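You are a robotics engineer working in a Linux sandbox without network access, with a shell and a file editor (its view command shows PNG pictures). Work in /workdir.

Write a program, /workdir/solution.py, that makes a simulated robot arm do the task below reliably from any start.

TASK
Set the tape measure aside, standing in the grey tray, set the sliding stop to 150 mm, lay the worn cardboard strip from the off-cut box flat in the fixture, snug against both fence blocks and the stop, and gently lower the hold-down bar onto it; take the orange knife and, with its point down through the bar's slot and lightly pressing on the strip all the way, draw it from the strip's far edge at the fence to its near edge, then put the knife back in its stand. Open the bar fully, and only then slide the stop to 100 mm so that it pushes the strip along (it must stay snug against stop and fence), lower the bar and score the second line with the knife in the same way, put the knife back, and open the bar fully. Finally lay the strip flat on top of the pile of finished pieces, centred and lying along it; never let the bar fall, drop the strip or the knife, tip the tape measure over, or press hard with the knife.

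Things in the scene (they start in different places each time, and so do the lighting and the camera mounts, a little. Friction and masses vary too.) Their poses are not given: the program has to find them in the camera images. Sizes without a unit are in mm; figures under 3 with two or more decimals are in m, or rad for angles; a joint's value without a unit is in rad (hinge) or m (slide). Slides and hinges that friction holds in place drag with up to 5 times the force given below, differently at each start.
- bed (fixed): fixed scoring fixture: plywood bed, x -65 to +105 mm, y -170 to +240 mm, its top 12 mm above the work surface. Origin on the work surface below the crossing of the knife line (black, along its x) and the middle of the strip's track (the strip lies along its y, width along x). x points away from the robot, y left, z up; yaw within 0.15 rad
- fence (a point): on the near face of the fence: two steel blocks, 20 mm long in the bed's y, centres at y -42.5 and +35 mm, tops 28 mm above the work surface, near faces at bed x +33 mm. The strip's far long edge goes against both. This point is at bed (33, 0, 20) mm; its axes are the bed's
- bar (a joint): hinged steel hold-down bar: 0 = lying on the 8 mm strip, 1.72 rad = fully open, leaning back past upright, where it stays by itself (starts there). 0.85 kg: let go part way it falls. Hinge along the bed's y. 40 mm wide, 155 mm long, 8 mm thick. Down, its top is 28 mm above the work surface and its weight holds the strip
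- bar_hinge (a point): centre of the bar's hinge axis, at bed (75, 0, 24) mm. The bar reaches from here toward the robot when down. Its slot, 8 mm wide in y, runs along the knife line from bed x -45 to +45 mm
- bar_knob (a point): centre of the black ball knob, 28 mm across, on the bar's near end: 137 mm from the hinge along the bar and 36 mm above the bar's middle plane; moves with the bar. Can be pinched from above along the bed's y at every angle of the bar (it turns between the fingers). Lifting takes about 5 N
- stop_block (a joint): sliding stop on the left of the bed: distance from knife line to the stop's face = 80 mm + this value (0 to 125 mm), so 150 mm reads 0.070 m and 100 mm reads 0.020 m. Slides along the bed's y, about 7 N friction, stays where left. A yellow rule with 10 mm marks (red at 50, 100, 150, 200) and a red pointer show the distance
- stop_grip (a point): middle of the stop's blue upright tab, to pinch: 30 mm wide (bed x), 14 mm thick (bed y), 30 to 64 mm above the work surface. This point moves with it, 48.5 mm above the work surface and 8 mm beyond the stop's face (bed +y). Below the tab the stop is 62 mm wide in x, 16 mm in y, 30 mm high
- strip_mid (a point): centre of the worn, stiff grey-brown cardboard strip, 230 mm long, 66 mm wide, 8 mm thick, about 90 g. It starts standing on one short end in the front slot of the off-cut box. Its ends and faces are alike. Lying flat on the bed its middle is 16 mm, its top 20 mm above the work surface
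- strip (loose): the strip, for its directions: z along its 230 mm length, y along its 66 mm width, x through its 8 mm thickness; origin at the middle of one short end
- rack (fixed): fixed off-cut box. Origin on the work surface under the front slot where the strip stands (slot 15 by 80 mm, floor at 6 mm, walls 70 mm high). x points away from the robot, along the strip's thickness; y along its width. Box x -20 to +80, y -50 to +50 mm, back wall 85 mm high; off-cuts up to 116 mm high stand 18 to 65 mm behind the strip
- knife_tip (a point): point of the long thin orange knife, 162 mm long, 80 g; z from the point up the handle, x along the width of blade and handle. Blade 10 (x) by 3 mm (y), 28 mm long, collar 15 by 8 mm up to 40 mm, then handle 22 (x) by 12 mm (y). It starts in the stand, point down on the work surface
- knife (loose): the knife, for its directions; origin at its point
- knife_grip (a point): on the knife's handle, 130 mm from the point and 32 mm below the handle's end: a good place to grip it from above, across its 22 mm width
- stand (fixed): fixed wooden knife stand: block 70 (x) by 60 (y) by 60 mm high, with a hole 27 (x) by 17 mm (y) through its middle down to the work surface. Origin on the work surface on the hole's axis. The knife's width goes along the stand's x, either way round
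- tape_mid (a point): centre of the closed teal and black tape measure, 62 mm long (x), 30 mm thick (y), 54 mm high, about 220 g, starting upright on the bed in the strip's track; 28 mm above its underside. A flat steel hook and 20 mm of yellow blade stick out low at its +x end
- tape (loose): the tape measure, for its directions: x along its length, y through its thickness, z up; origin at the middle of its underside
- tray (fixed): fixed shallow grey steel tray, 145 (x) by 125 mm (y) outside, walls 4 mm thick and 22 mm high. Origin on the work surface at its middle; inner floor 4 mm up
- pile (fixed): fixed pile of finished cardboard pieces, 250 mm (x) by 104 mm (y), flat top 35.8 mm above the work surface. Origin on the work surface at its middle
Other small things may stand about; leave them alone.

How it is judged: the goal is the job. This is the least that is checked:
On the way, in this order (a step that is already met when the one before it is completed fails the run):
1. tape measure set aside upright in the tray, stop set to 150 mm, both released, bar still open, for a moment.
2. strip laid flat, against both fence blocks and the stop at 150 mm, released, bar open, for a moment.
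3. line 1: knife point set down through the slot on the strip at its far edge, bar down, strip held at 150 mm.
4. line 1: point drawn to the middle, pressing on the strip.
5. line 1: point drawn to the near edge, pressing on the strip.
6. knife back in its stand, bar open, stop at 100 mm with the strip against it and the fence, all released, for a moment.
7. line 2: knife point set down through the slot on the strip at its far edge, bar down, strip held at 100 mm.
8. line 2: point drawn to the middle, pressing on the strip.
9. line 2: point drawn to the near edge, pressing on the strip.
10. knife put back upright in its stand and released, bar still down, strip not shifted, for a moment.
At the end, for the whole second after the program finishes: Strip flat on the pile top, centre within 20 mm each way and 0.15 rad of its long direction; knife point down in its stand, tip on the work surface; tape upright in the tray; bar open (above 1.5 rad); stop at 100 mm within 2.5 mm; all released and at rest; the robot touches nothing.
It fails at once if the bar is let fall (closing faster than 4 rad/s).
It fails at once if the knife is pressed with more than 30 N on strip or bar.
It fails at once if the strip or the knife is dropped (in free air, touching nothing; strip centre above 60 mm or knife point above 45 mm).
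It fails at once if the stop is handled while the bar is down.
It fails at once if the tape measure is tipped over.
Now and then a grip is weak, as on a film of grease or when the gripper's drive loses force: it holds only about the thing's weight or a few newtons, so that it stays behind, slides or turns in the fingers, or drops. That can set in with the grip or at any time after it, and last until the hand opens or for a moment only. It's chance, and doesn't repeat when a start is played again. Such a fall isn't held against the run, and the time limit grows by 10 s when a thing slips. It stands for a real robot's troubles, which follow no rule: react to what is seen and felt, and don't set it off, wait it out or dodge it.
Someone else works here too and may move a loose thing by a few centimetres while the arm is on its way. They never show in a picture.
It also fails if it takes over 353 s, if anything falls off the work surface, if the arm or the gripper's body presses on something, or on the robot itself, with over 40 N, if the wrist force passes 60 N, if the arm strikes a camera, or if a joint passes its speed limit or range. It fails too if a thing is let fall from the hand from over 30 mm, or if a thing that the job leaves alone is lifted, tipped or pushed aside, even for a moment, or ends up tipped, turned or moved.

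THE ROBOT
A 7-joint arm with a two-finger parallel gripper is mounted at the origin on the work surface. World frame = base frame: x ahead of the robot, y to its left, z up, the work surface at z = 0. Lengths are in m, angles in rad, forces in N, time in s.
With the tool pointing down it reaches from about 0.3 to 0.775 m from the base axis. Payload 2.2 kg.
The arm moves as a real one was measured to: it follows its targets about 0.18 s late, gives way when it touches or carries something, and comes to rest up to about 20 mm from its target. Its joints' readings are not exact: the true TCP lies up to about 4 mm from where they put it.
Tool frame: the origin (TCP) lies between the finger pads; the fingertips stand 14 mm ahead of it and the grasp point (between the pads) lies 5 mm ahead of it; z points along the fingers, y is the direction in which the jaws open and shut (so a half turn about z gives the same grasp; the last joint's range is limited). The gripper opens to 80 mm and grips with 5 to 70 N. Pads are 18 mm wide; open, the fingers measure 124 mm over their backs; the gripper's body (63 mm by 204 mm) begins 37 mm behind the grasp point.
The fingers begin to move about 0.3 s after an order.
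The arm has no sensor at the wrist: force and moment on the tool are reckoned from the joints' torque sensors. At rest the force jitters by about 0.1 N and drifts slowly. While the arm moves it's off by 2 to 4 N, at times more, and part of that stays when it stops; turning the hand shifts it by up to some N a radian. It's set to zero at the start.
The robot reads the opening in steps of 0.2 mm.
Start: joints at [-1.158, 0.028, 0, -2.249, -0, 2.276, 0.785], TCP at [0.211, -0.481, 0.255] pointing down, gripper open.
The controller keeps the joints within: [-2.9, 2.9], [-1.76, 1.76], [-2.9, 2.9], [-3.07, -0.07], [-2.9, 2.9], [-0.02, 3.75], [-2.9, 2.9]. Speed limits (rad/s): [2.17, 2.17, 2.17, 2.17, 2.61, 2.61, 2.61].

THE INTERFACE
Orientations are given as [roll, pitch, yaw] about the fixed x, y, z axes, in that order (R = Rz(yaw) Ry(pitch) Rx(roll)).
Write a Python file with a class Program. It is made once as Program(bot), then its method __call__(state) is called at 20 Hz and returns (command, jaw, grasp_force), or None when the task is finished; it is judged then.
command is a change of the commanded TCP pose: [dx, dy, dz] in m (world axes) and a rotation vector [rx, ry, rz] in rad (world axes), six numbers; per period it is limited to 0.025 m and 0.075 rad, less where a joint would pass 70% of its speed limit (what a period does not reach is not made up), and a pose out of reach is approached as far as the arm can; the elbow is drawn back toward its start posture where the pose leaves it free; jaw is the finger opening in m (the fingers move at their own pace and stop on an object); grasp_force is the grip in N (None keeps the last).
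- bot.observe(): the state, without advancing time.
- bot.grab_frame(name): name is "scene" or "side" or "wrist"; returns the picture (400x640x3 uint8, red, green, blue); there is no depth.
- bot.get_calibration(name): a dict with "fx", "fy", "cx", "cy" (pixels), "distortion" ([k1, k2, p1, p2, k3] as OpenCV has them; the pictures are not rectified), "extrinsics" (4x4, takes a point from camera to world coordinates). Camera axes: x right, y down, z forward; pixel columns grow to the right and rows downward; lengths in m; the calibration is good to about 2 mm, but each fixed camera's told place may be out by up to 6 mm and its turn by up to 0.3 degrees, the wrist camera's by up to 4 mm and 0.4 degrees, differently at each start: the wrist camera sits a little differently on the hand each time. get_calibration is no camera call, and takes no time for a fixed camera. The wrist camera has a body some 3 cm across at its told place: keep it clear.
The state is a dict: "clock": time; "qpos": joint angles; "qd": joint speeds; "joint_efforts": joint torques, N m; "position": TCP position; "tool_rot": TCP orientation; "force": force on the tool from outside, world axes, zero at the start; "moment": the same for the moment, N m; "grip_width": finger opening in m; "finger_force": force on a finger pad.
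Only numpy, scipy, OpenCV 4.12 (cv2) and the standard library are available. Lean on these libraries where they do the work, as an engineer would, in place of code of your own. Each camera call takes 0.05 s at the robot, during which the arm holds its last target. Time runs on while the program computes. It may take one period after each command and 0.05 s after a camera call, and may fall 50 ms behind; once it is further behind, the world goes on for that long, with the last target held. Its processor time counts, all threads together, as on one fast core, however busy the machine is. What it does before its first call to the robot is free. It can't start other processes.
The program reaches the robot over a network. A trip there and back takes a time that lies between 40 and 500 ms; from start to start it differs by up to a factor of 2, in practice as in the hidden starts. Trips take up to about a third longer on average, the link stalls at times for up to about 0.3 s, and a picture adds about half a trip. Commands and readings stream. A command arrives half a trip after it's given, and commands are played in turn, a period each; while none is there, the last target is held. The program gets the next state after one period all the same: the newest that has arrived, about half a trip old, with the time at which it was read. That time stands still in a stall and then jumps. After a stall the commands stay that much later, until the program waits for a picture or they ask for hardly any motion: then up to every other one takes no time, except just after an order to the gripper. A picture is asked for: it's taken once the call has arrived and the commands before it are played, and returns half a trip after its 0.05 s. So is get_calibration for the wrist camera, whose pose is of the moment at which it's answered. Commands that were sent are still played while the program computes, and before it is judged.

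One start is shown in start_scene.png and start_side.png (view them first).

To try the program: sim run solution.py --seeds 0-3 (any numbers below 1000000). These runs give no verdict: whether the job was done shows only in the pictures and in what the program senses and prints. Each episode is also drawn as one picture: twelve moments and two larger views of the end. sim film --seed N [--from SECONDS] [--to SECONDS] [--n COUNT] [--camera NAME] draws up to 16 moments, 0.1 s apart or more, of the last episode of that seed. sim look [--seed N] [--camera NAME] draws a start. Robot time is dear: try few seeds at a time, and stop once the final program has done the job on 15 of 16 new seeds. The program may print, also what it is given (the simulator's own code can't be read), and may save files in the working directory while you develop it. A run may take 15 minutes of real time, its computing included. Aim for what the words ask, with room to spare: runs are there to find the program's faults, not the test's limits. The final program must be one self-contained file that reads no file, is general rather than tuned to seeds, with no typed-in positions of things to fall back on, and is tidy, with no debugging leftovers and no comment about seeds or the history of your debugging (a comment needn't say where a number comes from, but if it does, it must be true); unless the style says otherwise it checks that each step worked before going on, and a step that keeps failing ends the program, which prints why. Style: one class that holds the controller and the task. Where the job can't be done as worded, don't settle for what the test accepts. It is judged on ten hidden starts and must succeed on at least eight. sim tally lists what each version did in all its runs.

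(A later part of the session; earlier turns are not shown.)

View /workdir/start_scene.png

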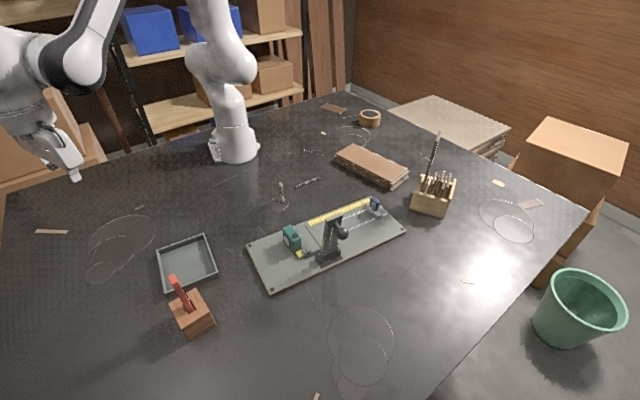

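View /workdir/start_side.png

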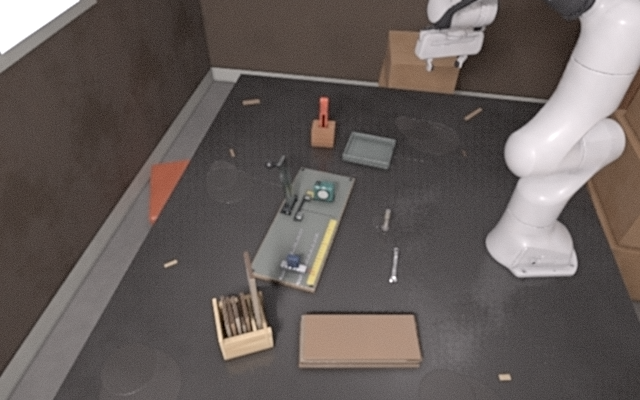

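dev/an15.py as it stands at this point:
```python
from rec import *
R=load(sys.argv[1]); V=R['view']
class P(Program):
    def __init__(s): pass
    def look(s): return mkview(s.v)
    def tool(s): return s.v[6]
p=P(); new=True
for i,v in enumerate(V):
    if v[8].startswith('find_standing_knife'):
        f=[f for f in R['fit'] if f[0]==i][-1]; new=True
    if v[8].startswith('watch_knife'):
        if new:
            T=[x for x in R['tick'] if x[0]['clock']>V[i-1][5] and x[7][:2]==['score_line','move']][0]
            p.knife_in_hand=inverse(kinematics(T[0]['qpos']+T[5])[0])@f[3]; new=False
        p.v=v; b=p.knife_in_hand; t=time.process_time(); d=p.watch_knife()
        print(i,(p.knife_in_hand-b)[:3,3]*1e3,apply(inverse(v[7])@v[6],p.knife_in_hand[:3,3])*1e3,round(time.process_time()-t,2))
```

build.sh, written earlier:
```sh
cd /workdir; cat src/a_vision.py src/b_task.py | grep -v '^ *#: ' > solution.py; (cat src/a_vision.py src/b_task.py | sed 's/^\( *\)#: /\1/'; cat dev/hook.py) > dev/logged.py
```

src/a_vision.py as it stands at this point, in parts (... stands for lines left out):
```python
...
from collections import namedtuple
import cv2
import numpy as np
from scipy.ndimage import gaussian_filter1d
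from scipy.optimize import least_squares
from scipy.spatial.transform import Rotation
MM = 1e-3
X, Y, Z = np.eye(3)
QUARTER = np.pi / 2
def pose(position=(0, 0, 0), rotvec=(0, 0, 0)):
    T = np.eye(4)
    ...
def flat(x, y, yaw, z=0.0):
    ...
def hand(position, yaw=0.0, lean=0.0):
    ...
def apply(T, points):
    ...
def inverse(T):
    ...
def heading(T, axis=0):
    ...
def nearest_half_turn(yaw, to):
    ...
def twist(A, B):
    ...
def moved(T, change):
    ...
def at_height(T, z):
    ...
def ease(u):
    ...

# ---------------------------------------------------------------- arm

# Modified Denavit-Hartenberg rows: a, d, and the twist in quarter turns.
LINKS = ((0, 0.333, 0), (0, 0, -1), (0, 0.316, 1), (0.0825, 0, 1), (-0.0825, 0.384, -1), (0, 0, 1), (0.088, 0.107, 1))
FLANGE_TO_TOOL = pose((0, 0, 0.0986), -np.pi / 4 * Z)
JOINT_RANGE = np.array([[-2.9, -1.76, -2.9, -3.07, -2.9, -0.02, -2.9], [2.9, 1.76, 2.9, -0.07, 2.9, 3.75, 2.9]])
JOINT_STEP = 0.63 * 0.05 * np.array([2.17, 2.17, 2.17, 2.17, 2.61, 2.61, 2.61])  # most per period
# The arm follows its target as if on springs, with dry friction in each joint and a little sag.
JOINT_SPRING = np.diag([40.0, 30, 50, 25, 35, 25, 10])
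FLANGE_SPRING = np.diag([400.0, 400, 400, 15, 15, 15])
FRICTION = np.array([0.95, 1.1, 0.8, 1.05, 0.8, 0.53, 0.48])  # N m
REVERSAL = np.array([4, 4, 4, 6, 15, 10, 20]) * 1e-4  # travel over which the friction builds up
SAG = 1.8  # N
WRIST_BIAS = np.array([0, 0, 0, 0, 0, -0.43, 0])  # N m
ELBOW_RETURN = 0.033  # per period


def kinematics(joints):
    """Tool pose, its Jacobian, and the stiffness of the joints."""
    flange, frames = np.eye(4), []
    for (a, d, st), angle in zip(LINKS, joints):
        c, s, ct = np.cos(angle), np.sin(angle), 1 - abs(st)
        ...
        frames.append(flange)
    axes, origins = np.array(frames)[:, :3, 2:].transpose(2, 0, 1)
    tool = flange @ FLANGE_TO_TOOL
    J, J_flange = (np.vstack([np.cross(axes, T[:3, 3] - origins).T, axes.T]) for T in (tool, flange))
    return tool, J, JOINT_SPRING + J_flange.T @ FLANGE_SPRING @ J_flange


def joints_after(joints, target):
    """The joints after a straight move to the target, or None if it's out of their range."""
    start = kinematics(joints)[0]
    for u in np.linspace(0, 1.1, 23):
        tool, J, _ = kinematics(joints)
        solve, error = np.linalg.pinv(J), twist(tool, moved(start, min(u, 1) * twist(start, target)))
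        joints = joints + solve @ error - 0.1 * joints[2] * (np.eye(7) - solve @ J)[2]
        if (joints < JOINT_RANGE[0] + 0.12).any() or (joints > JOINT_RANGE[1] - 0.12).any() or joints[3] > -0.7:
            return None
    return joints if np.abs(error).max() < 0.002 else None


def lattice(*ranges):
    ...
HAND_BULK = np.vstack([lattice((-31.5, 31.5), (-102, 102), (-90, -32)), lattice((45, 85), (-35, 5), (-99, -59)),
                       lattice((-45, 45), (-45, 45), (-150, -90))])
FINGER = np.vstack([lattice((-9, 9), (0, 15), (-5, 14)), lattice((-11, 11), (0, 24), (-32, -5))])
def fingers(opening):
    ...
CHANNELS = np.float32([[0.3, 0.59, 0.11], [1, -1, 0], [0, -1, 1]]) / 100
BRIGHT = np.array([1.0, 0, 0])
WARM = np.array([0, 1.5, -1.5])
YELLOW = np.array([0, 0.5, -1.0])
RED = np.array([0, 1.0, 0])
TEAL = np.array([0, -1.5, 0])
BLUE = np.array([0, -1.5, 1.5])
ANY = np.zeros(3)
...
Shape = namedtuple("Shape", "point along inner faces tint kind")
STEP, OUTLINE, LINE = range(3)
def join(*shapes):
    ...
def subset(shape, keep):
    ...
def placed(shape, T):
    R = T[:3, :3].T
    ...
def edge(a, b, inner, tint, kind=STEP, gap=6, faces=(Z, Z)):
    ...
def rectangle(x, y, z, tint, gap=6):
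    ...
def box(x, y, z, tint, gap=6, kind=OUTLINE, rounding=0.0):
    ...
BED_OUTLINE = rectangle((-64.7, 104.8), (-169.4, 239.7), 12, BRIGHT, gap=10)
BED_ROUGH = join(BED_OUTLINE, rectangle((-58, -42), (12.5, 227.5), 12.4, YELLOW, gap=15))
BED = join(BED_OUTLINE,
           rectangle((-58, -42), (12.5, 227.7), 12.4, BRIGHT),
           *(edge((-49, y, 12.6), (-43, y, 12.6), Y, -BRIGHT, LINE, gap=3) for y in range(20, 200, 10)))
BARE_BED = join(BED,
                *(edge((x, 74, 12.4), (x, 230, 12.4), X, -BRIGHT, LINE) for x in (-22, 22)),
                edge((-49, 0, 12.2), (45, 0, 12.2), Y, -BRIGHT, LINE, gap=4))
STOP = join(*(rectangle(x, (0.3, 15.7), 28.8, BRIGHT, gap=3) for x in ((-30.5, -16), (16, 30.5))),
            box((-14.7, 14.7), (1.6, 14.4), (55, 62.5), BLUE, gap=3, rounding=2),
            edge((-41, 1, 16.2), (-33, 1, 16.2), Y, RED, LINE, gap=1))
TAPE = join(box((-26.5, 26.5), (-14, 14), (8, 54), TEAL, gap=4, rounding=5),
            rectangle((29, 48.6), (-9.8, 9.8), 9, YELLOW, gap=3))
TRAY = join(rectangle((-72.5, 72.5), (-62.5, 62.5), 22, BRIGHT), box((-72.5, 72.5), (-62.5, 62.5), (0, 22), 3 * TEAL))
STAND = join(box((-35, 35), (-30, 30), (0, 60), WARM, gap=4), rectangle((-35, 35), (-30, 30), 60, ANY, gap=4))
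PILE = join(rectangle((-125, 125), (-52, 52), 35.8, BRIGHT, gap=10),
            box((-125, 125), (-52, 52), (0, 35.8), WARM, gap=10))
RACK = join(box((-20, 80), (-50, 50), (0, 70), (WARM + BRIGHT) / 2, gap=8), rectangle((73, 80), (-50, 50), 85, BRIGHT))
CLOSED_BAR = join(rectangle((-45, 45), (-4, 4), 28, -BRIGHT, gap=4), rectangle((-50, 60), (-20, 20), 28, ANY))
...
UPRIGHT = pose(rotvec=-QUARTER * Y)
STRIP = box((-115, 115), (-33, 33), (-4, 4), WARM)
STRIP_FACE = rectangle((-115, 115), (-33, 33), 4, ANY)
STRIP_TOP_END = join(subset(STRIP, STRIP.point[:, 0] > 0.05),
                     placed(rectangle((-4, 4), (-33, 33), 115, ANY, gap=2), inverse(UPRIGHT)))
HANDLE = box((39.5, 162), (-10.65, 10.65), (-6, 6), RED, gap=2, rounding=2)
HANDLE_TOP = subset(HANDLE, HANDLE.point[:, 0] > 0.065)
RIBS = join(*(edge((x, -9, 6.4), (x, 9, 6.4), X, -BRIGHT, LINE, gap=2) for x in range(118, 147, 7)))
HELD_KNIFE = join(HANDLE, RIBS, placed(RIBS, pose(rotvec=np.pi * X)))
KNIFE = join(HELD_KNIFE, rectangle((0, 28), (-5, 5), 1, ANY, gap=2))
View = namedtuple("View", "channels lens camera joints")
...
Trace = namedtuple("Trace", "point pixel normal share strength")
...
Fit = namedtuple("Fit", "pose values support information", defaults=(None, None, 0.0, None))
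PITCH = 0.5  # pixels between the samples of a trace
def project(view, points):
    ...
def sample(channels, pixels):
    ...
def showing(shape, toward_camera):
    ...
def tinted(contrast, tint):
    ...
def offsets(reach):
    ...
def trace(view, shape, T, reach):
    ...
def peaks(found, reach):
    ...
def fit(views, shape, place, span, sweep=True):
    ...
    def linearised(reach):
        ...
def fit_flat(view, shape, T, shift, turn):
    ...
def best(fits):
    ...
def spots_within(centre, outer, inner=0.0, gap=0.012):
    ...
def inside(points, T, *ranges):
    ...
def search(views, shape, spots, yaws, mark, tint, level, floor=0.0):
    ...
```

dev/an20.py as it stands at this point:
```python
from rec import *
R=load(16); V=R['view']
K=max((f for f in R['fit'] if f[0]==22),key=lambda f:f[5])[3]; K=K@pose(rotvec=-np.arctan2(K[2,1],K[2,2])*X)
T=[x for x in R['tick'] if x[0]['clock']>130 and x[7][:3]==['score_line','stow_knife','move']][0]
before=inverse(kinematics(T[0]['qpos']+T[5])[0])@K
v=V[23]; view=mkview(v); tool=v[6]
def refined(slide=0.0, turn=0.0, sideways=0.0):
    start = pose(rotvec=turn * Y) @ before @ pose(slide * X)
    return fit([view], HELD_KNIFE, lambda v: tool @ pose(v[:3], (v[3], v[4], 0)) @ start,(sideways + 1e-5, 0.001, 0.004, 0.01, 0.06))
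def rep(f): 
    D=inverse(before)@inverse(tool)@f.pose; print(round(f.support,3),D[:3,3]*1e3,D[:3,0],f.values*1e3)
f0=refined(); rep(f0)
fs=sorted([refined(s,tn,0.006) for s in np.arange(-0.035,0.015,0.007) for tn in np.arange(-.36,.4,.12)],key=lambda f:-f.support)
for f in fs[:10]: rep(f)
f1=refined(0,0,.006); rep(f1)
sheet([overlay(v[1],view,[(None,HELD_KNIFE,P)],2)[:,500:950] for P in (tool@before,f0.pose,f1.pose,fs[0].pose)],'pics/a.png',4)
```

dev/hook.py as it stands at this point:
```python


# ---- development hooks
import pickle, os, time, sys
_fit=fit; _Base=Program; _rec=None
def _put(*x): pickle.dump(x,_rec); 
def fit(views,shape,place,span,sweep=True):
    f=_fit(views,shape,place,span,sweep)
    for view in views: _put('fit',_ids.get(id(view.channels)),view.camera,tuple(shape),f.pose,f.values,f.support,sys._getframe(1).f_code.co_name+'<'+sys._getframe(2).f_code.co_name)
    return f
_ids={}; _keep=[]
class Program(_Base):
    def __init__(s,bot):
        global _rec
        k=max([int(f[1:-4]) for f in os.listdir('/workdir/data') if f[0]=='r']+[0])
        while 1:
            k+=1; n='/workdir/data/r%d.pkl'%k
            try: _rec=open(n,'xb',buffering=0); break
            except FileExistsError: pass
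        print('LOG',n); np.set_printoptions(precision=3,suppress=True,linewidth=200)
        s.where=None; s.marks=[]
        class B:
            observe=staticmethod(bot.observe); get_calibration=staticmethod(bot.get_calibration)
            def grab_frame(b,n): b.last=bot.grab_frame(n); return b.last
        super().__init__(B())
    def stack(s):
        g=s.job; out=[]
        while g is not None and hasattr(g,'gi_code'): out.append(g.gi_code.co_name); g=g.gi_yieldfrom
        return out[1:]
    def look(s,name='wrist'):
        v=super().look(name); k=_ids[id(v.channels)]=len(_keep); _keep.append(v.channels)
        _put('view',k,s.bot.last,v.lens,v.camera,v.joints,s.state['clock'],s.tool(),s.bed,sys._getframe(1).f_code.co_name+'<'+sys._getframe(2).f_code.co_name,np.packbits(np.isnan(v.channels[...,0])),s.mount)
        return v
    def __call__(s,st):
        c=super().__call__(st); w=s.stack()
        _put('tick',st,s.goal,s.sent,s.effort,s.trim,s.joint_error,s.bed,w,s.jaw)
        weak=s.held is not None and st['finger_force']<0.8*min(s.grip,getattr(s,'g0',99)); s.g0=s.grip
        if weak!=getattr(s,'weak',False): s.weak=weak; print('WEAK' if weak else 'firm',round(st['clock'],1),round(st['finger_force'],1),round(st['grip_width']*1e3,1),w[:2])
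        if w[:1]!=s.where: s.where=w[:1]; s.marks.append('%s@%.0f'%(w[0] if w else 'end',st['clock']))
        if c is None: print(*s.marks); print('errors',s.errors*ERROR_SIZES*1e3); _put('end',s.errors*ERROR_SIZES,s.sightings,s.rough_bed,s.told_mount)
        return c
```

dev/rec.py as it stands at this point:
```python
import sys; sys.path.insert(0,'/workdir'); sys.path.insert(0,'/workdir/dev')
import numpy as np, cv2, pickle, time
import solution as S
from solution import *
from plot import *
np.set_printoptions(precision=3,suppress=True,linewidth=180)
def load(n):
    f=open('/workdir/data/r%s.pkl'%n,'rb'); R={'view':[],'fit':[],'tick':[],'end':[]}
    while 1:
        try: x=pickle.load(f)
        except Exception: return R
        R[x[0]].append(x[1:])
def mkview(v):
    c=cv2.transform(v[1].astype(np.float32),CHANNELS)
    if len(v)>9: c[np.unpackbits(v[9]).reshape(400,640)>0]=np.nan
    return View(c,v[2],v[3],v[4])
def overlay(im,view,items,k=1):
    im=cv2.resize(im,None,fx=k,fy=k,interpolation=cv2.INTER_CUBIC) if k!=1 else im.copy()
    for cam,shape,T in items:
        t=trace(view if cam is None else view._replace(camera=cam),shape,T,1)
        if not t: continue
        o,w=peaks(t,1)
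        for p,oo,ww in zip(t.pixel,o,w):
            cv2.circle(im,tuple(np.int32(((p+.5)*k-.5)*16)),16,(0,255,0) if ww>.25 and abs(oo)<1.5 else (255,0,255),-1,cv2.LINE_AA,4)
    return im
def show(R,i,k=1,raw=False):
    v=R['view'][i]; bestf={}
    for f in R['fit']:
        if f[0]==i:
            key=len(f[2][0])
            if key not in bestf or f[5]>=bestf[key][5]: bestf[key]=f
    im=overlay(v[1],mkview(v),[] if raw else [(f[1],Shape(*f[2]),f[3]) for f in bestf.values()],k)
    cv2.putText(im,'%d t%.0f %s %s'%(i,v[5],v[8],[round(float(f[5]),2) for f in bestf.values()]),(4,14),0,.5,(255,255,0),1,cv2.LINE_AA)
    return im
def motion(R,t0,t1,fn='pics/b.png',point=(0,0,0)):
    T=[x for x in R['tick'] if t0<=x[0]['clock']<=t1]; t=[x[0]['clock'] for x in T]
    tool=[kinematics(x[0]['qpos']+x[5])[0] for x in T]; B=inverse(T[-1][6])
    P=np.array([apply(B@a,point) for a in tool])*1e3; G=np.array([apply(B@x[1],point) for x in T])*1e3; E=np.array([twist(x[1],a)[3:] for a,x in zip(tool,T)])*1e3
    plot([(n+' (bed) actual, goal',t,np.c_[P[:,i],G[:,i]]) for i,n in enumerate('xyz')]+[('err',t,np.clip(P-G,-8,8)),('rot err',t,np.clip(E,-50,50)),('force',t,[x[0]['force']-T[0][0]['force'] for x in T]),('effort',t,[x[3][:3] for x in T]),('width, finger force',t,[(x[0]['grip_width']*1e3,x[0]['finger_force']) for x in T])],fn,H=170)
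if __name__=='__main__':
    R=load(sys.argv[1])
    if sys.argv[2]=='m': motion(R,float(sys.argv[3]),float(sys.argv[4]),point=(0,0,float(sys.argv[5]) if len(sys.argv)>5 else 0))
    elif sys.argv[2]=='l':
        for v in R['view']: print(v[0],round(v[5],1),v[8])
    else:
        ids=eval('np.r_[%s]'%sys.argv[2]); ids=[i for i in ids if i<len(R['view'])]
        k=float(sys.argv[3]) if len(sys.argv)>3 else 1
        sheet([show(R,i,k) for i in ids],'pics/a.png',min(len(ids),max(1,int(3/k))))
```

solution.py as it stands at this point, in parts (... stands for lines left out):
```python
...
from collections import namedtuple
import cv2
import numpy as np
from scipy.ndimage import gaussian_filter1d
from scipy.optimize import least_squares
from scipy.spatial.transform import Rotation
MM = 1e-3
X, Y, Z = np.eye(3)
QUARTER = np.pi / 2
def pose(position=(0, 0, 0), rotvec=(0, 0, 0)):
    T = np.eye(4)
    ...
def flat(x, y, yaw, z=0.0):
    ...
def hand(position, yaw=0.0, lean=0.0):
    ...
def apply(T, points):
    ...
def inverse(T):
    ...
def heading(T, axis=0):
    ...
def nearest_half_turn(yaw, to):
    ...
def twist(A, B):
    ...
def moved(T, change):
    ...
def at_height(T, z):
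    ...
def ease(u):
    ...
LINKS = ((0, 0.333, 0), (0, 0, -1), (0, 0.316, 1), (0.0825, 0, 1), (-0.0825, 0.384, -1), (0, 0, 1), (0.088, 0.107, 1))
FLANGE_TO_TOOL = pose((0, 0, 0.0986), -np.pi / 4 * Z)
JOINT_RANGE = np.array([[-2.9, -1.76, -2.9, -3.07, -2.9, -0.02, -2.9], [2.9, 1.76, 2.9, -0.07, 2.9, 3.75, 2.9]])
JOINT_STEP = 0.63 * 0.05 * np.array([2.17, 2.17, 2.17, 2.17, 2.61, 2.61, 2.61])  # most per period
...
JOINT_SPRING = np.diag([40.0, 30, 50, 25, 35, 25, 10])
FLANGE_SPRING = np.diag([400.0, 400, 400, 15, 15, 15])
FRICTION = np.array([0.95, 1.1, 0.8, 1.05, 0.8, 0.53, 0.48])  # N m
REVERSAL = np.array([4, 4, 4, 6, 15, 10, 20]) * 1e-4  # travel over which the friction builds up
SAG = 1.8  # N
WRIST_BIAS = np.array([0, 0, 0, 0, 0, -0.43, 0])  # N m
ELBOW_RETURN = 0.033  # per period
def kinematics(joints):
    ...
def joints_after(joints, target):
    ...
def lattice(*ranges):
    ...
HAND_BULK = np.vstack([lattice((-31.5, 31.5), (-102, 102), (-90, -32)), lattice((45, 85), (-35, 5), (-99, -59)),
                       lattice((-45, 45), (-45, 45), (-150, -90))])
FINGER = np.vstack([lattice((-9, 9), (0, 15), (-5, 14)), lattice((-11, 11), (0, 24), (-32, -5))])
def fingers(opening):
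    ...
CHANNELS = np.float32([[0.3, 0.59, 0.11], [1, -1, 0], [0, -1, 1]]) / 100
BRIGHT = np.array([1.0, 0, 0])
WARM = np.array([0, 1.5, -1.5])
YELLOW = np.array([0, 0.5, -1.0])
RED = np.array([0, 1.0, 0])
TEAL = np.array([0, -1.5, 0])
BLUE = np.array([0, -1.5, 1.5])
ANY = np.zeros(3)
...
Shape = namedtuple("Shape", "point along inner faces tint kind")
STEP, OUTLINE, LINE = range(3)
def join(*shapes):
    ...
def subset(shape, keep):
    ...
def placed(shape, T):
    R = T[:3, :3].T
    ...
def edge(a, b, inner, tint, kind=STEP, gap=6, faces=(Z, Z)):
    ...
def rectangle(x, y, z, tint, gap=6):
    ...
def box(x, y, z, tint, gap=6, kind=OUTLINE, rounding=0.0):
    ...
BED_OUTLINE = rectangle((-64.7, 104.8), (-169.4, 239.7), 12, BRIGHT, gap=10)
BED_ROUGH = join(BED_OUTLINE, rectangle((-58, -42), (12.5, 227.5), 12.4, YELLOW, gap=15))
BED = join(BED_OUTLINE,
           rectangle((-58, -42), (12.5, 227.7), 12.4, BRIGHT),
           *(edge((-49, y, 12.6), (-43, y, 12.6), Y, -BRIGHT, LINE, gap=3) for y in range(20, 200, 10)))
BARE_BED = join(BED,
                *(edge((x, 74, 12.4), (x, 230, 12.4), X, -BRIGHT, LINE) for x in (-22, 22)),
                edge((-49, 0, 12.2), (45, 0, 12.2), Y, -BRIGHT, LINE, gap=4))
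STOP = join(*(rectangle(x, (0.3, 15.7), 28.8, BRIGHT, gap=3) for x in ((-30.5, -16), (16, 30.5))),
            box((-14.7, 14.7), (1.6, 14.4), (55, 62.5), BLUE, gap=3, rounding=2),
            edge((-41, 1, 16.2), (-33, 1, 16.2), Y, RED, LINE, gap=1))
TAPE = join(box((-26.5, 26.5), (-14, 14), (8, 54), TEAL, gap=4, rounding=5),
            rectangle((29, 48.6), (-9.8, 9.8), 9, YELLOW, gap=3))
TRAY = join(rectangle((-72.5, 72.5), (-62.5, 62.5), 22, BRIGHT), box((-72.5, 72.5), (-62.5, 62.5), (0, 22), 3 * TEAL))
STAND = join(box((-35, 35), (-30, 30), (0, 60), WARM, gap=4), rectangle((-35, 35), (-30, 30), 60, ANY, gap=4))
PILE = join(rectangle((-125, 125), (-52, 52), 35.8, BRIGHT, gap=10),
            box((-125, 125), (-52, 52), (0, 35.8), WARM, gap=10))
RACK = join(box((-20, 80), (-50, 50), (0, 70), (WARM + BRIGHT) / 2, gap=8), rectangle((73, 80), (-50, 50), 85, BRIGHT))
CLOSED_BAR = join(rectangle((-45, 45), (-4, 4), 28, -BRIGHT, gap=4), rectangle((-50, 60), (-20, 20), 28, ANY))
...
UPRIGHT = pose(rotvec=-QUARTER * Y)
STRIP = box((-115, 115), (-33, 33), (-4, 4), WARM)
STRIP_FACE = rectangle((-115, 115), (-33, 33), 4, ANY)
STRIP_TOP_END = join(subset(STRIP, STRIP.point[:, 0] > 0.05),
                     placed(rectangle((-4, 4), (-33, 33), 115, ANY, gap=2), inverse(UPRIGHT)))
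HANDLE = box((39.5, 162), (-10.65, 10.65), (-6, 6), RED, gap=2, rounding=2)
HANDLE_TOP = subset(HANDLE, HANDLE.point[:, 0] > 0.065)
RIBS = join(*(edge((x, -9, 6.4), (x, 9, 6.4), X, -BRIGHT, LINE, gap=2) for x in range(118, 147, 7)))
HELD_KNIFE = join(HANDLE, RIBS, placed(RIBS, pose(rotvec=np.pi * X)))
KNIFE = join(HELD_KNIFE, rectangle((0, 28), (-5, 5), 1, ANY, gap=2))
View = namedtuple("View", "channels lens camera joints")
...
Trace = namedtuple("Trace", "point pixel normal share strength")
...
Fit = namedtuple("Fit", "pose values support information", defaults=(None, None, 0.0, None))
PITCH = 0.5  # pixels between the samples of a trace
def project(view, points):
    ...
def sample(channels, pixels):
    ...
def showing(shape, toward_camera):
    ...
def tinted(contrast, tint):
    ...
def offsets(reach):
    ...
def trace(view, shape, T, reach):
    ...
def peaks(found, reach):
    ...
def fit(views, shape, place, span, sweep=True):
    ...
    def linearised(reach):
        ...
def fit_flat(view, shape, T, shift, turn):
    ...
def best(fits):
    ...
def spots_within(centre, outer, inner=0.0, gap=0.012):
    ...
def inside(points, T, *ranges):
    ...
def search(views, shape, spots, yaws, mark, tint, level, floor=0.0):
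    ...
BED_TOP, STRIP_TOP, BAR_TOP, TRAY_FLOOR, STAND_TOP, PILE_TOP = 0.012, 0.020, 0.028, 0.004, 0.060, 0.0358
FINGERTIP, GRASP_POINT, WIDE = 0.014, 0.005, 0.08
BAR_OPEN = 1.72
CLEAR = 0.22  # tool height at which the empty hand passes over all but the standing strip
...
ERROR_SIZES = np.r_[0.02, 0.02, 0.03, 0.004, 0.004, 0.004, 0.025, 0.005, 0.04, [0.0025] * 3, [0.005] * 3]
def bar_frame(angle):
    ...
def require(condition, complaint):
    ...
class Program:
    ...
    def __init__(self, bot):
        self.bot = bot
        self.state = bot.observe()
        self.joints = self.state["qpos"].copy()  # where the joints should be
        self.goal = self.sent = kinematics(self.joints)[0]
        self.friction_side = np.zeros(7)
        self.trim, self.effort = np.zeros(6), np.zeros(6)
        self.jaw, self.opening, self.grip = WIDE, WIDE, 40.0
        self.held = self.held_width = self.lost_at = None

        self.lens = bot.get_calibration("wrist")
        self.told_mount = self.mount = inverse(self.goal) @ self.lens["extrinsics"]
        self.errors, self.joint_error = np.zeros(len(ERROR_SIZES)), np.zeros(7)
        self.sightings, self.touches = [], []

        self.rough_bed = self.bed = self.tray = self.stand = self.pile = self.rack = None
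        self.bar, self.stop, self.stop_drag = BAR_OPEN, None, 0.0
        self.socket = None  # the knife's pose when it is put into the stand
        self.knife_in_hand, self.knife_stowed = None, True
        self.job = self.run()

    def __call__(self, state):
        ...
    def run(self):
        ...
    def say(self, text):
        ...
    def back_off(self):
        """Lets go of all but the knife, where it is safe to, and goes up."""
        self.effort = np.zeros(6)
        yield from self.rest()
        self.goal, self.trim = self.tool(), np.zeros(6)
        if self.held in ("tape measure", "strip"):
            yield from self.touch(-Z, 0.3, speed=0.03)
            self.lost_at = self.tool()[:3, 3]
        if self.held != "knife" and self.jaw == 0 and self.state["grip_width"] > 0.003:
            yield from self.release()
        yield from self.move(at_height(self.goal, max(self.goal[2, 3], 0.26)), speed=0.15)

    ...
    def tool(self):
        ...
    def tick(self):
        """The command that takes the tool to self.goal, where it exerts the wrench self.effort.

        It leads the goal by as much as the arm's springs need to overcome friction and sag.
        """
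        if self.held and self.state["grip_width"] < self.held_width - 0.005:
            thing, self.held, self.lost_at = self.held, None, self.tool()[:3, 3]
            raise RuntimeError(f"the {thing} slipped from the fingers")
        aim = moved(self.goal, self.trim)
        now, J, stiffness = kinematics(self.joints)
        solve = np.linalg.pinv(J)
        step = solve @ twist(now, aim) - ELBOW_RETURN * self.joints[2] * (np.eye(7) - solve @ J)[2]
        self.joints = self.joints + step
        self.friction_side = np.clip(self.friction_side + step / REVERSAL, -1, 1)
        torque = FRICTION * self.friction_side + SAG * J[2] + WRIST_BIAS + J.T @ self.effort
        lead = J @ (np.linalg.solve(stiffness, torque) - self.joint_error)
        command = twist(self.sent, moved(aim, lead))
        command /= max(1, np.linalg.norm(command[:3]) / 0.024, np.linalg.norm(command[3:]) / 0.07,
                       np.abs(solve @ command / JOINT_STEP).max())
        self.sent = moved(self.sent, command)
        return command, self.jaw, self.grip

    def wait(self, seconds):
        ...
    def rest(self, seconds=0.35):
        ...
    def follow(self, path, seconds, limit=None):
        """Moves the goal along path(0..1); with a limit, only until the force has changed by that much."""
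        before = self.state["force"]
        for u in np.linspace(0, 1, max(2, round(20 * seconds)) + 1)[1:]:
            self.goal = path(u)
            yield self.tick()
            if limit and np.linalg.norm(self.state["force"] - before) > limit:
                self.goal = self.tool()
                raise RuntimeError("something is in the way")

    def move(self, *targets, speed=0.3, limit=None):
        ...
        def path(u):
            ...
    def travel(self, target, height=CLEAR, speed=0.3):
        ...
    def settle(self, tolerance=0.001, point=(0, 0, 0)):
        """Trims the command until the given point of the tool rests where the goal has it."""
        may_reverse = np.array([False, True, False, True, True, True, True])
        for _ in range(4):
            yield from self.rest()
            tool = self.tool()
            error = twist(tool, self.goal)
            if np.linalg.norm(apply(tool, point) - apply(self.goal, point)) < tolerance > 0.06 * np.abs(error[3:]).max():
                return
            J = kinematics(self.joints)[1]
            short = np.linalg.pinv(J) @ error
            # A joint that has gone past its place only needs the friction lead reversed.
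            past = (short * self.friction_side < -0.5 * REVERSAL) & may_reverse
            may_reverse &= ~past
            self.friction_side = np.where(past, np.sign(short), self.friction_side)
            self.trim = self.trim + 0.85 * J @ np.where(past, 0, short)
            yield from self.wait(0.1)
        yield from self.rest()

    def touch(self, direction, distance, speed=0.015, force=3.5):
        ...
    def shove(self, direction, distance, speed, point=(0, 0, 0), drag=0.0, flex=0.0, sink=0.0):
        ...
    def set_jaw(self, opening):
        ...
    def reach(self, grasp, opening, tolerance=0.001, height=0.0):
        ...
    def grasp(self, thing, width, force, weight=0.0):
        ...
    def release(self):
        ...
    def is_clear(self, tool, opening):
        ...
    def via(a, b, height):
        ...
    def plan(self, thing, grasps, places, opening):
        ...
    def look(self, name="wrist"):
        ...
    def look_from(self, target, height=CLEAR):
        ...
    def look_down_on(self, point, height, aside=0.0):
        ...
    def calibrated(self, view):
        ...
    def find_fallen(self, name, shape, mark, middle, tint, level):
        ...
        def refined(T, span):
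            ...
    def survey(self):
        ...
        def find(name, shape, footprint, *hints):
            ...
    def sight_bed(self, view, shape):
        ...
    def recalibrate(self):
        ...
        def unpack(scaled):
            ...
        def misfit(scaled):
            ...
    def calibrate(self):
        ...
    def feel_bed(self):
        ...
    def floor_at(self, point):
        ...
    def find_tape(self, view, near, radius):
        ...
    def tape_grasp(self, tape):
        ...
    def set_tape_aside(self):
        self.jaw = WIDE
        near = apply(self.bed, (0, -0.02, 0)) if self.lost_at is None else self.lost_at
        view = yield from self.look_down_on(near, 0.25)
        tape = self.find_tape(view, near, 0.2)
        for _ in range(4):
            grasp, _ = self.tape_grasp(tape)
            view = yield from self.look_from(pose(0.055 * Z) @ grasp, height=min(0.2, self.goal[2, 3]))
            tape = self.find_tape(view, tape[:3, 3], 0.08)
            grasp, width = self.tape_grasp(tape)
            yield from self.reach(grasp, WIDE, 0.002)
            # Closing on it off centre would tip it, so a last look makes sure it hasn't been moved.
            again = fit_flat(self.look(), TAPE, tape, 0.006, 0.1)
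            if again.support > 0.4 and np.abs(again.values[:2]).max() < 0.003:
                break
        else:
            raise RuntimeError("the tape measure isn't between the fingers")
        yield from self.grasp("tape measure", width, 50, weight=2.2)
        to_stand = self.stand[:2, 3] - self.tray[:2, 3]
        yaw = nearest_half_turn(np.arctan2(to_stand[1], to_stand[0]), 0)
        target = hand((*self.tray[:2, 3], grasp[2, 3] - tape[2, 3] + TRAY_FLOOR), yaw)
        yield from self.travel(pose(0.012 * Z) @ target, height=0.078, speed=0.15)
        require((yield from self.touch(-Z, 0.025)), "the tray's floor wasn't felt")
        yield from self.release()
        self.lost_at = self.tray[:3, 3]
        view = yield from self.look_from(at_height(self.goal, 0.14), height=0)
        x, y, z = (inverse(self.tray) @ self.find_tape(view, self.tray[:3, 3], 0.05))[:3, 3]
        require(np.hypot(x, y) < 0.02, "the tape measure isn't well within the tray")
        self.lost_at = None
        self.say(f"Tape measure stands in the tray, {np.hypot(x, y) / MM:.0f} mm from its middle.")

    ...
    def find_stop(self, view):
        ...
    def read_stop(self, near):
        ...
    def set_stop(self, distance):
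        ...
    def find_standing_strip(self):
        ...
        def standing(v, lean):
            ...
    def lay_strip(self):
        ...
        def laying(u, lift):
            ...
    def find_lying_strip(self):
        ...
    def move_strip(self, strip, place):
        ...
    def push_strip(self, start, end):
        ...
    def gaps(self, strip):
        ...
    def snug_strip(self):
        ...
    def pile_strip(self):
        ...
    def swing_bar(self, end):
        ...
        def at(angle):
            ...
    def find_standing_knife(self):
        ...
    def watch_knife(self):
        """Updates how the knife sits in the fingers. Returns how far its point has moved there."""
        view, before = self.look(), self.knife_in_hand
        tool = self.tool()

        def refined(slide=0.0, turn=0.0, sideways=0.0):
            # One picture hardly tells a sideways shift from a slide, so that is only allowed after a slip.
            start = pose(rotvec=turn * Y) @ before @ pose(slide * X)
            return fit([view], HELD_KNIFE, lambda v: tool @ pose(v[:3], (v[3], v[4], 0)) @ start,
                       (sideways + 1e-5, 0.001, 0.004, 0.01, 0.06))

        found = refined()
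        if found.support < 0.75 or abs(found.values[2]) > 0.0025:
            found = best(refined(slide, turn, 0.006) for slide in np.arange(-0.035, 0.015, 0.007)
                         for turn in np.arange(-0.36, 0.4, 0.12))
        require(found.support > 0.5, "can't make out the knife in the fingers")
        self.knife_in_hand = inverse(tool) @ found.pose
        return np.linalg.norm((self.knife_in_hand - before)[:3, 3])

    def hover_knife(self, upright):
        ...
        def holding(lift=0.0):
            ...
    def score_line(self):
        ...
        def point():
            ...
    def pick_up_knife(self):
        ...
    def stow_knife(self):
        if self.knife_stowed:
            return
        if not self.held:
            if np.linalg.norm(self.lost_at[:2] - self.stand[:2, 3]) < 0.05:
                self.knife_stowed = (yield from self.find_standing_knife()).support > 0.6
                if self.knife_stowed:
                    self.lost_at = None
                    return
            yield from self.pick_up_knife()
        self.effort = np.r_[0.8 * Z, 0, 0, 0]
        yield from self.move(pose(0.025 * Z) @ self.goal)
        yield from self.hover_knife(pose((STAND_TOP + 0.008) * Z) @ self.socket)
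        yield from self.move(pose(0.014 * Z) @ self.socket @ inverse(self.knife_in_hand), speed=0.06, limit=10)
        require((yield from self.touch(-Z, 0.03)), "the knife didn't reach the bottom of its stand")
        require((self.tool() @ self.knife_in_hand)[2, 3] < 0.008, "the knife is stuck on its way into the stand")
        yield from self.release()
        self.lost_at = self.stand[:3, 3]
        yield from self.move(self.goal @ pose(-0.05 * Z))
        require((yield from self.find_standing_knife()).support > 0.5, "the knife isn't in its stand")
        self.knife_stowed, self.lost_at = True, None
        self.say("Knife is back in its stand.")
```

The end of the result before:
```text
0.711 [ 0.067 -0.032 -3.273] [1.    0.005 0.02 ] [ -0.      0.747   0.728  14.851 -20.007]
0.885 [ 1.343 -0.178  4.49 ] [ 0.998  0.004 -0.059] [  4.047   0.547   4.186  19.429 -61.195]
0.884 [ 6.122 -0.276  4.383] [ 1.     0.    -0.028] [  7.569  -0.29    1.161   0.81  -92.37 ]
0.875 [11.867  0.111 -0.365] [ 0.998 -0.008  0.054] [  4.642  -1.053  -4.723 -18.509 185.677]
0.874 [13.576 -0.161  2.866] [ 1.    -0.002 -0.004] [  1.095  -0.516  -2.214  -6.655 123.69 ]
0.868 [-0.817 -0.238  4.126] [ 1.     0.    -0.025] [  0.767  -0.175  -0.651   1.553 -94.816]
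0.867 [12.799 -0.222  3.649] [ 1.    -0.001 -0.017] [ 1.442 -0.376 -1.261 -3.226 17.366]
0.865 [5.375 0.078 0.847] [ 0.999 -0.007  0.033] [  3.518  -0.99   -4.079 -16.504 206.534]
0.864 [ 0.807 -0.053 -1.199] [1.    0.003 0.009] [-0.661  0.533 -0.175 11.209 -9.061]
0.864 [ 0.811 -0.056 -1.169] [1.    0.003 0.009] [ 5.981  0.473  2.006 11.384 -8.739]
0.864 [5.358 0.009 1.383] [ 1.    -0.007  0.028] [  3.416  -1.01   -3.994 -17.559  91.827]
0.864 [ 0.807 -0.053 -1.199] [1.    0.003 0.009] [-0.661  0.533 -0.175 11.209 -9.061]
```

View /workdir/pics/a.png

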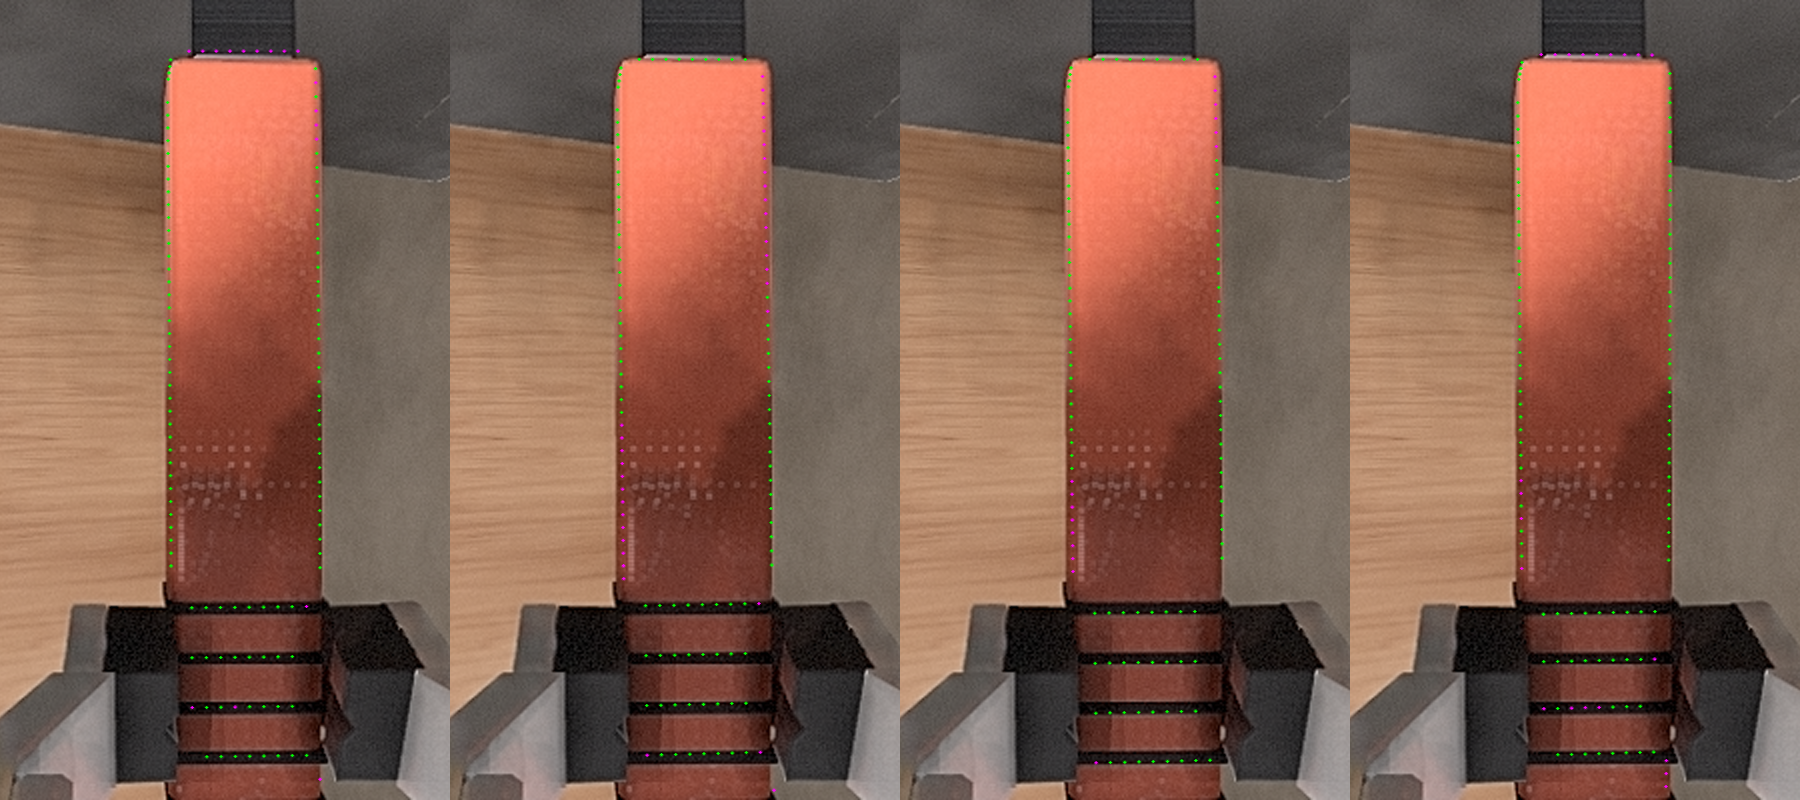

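```bash
cd /workdir && python3 - <<'E'
import sys; sys.path.insert(0,'dev')
from rec import *
for n in (13,16):
    R=load(n); T=R['tick']; q0=T[0][0]['qpos']; real=np.array([x[0]['qpos'] for x in T])
    for W in ([0,0,1,0,0,0,0],[0,1,1,1,1,1,0],[0,0,1,0,1,0,0]):
        for k in (.02,.033,.05):
            q=q0.copy(); out=[]
            for x in T[:3400]:
                now,J,_=kinematics(q); s=np.linalg.pinv(J)
                q=q+s@twist(now,x[2])+k*(np.eye(7)-s@J)@((q0-q)*W); out.append(q)
            out=np.array(out); print(n,W,k,np.sqrt(np.mean((out[:-8,2]-real[8:3400,2])**2)).round(4))
E
```

```text
13 [0, 0, 1, 0, 0, 0, 0] 0.02 0.0825
13 [0, 0, 1, 0, 0, 0, 0] 0.033 0.038
13 [0, 0, 1, 0, 0, 0, 0] 0.05 0.0269
13 [0, 1, 1, 1, 1, 1, 0] 0.02 0.0464
13 [0, 1, 1, 1, 1, 1, 0] 0.033 0.013
13 [0, 1, 1, 1, 1, 1, 0] 0.05 0.0335
13 [0, 0, 1, 0, 1, 0, 0] 0.02 0.046
13 [0, 0, 1, 0, 1, 0, 0] 0.033 0.0119
13 [0, 0, 1, 0, 1, 0, 0] 0.05 0.0343
16 [0, 0, 1, 0, 0, 0, 0] 0.02 0.1397
16 [0, 0, 1, 0, 0, 0, 0] 0.033 0.1231
16 [0, 0, 1, 0, 0, 0, 0] 0.05 0.1198
16 [0, 1, 1, 1, 1, 1, 0] 0.02 0.0432
16 [0, 1, 1, 1, 1, 1, 0] 0.033 0.0168
16 [0, 1, 1, 1, 1, 1, 0] 0.05 0.0292
16 [0, 0, 1, 0, 1, 0, 0] 0.02 0.0467
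16 [0, 0, 1, 0, 1, 0, 0] 0.033 0.0284
16 [0, 0, 1, 0, 1, 0, 0] 0.05 0.0402
```

```bash
cd /workdir && python3 - <<'E'
p='src/a_vision.py'; s=open(p).read()
s=s.replace('''JOINT_STEP = 0.63 * 0.05 * np.array([2.17, 2.17, 2.17, 2.17, 2.61, 2.61, 2.61])  # most per period
''','''JOINT_STEP = 0.05 * np.array([2.17, 2.17, 2.17, 2.17, 2.61, 2.61, 2.61])  # per period, at the speed limit
START_POSTURE = np.array([-1.158, 0.028, 0, -2.249, 0, 2.276, 0.785])
''')
s=s.replace('''ELBOW_RETURN = 0.033  # per period
''','''ELBOW_RETURN = 0.033 * np.array([0, 1, 1, 1, 1, 1, 0])  # toward the start posture, per period
''')
s=s.replace('''def joints_after(joints, target):''','''def joint_step(joints, J, change, periods=1):
    """How the controller moves the joints for a small twist of the tool."""
    drift = periods * ELBOW_RETURN * (START_POSTURE - joints)
    return drift + np.linalg.pinv(J) @ (change - J @ drift)


def joints_after(joints, target):''')
s=s.replace('''        solve, error = np.linalg.pinv(J), twist(tool, moved(start, min(u, 1) * twist(start, target)))
        joints = joints + solve @ error - 0.1 * joints[2] * (np.eye(7) - solve @ J)[2]
''','''        error = twist(tool, moved(start, min(u, 1) * twist(start, target)))
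        joints = joints + joint_step(joints, J, error, periods=2)
''')
open(p,'w').write(s)

p='src/b_task.py'; s=open(p).read()
s=s.replace('''        self.friction_side = np.zeros(7)
''','''        self.friction_side, self.pace = np.zeros(7), 1.0
''')
old=s[s.index("        aim = moved(self.goal, self.trim)\n"):s.index("        self.sent = moved(self.sent, command)")]
new='''        now, J, stiffness = kinematics(self.joints)
        change = twist(now, moved(self.goal, self.trim))
        step = joint_step(self.joints, J, change)
        self.pace = 1 / max(1, np.abs(step / JOINT_STEP).max() / 0.6)
        self.joints = self.joints + self.pace * step
        self.friction_side = np.clip(self.friction_side + step / REVERSAL, -1, 1)
        torque = FRICTION * self.friction_side + SAG * J[2] + WRIST_BIAS + J.T @ self.effort
        lead = J @ (np.linalg.solve(stiffness, torque) - self.joint_error)
        command = twist(self.sent, moved(moved(now, self.pace * change), lead))
        command /= max(1, np.linalg.norm(command[:3]) / 0.024, np.linalg.norm(command[3:]) / 0.07,
                       np.abs(joint_step(self.joints, J, command) / JOINT_STEP).max() / 0.63)
'''
s=s.replace(old,new)
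s=s.replace('''        before = self.state["force"]
        for u in np.linspace(0, 1, max(2, round(20 * seconds)) + 1)[1:]:
            self.goal = path(u)
''','''        before, u = self.state["force"], 0.0
        while u < 1 or self.pace < 1:
            u = min(1.0, u + self.pace / (20 * seconds))
            self.goal = path(u)
''')
s=s.replace('''            J = kinematics(self.joints)[1]
            short =''','''            if np.abs(error[3:]).max() > 0.04:  # too much for friction: the controller has cut a command short
                self.sent = moved(self.sent, -error)
                yield from self.wait(0.2)
                continue
            J = kinematics(self.joints)[1]
            short =''')
old=s[s.index("        def refined(slide=0.0"):s.index('        require(found.support > 0.5, "can\'t make out the knife in the fingers")')]
new='''        def refined(slide=0.0, turn=0.0, sideways=0.0):
            # One picture hardly tells a sideways shift from a slide, so that is only allowed after a slip.
            start = pose(rotvec=turn * Y) @ before @ pose(slide * X)
            axes = start[:3, :3]
            return fit([view], HELD_KNIFE, lambda v: tool @ pose(axes @ v[:3], axes[:, 1:] @ v[3:]) @ start,
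                       (0.004, 0.001, sideways + 1e-5, 0.06, 0.01))

        def shift(candidate):
            return np.linalg.norm(candidate.pose[:3, 3] - (tool @ before)[:3, 3])

        found = refined()
        if found.support < 0.75 or abs(found.values[0]) > 0.0025:
            found = max((refined(slide, turn, 0.006) for slide in np.arange(-0.035, 0.015, 0.007)
                         for turn in np.arange(-0.36, 0.4, 0.12)), key=lambda f: f.support - 3 * shift(f))
'''
s=s.replace(old,new)
s=s.replace("        return np.linalg.norm((self.knife_in_hand - before)[:3, 3])\n","        return shift(found)\n")
old=s[s.index("        yield from self.move(pose(0.014 * Z) @ self.socket"):s.index("        yield from self.release()\n        self.lost_at = self.stand")]
new='''        home = self.socket @ inverse(self.knife_in_hand)
        yield from self.move(pose(0.028 * Z) @ home, speed=0.06, limit=10)
        for aside in (3 * Y, -3 * Y, 3 * X, -3 * X, 6 * Y, -6 * Y, None):
            require((yield from self.touch(-Z, 0.045, speed=0.02)), "the knife didn't reach the bottom of its stand")
            if self.goal[2, 3] < home[2, 3] + 0.008:
                break
            # The handle's shoulder has landed on the rim of the hole.
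            require(aside is not None, "the knife is stuck on its way into the stand")
            lifted = pose(0.008 * Z) @ self.goal
            yield from self.move(lifted, at_height(pose(self.stand[:3, :3] @ aside * MM) @ home, lifted[2, 3]))
            yield from self.settle(0.001, self.knife_in_hand[:3, 3])
'''
s=s.replace(old,new)
open(p,'w').write(s)

p='dev/hook.py'; s=open(p).read()
s=s.replace("view.camera,tuple(shape),f.pose","view.camera,_sh(shape),f.pose")
s=s.replace("_ids={}; _keep=[]","""_ids={}; _keep=[]; _shapes={}
def _sh(shape):
    k=(len(shape.kind),float(shape.point.sum()))
    if k not in _shapes: _shapes[k]=1; _put('shape',k,tuple(shape))
    return k""")
open(p,'w').write(s)
p='dev/rec.py'; s=open(p).read()
s=s.replace("        R[x[0]].append(x[1:])","""        if x[0]=='shape': R[x[1]]=x[2]; continue
        if x[0]=='fit' and len(x[3])==2: x=x[:3]+(R[x[3]],)+x[4:]
        R[x[0]].append(x[1:])""")
open(p,'w').write(s)
E
sh dev/build.sh; python3 dev/an15.py 14;python3 dev/an15.py 13; python3 dev/an18.py 15 17 k; sed -i 's/^def refined.*/def old(slide=0.0, turn=0.0, sideways=0.0):/' dev/an20.py; python3 - <<'E'
import sys; sys.path.insert(0,'dev')
exec(open('dev/an20.py').read().split('def old')[0])
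class P(Program):
    def __init__(s): pass
    def look(s): return mkview(s.v)
    def tool(s): return s.v[6]
p=P(); p.knife_in_hand=before
for i in (23,24,25,26):
    p.v=V[i]; t=time.process_time(); print(p.watch_knife(),(inverse(before)@p.knife_in_hand)[:3,3]*1e3,time.process_time()-t)
E
```

```text
27 [ 0.183  0.714 -0.979] [ 31.096   0.668 105.511] 0.01
28 [-0.001 -0.013 -0.019] [32.162  0.148 33.89 ] 0.01
29 [-0.06 -0.38 -0.  ] [32.994  0.105 20.221] 0.01
30 [-0.034  0.531 -0.069] [-31.948   0.093  20.082] 0.01
31 [-0.589 -0.616 31.21 ] [  37.01  -336.801   72.927] 2.48
32 [ 0.29  -0.134 -0.074] [  37.235 -338.698   58.258] 0.05
33 [-0.056 -0.06  -0.001] [  34.863 -334.411   92.38 ] 0.04
34 [0.026 0.03  0.01 ] [  36.481 -339.18    57.934] 0.03
35 [-0.046 -0.037  0.003] [  37.219 -336.928   93.472] 0.03
36 [ 0.05   0.032 -0.004] [  36.603 -339.116   57.804] 0.03
37 [-0.051  0.001  0.006] [  36.386 -336.552   93.04 ] 0.03
38 [ 0.079 -0.004 -0.014] [  36.521 -338.696   57.764] 0.05
17 [ 0.305  0.874 -0.584] [ 32.121   0.935 104.789] 0.01
18 [-0.152  0.233  0.094] [32.8   -0.834 32.538] 0.01
19 [ 0.008 -0.522 -0.023] [33.553 -1.122 20.311] 0.01
20 [ 0.28  -0.005 -0.164] [-32.021  -0.292  20.346] 0.01
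21 [ 0.364 -0.764  0.073] [-154.048 -314.316  101.639] 0.01
22 [ 0.054  0.116 -0.041] [-154.056 -315.36    69.597] 0.01
28 [-0.528  0.492 -0.163] [ 31.833   0.181 104.354] 0.01
29 [ 0.1   -0.317 -0.002] [32.072 -0.177 34.741] 0.01
30 [ 0.232 -0.5   -0.032] [32.409 -0.219 20.042] 0.01
31 [-0.263  0.117 -0.037] [-32.754  -0.025  19.867] 0.01
32 [ 0.684 -0.436 -0.157] [-153.527 -314.226  101.38 ] 0.01
33 [ 0.035 -0.045 -0.001] [-153.916 -315.951   66.898] 0.01
2.5495878
[[ 0.023 -1.     0.     0.048]
 [ 1.     0.023  0.011 -0.218]
 [-0.011 -0.     1.     0.018]
 [ 0.     0.     0.     1.   ]]
0.9 [False, False, True, False, False, False, True, False]
0.7 [False, False, True, False, False, False, True, False]
0.5 [True, True, True, True, False, False, True, True]
0.3 [False, False, True, True, False, False, True, True]
0.1 [False, False, True, True, False, False, True, True]
grasp [[-0.955  0.    -0.296  0.105]
 [ 0.     1.     0.     0.   ]
 [ 0.296  0.    -0.955  0.012]
 [ 0.     0.     0.     1.   ]] place [[ 0.     0.938 -0.347  0.547]
 [-0.     0.347  0.938 -0.354]
 [ 1.     0.     0.     0.   ]
 [ 0.     0.     0.     1.   ]] 0.6440893639999992
0.0014204344226230313 [ 0.794 -0.015 -1.178] 0.025310651999999934
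0.0001739284253684597 [ 0.802 -0.16  -1.274] 0.0505701999999999
0.00013551582066343077 [ 0.808 -0.026 -1.288] 0.05778517800000005
0.0001430179472858138 [ 0.798 -0.167 -1.309] 0.048737599999999937
```

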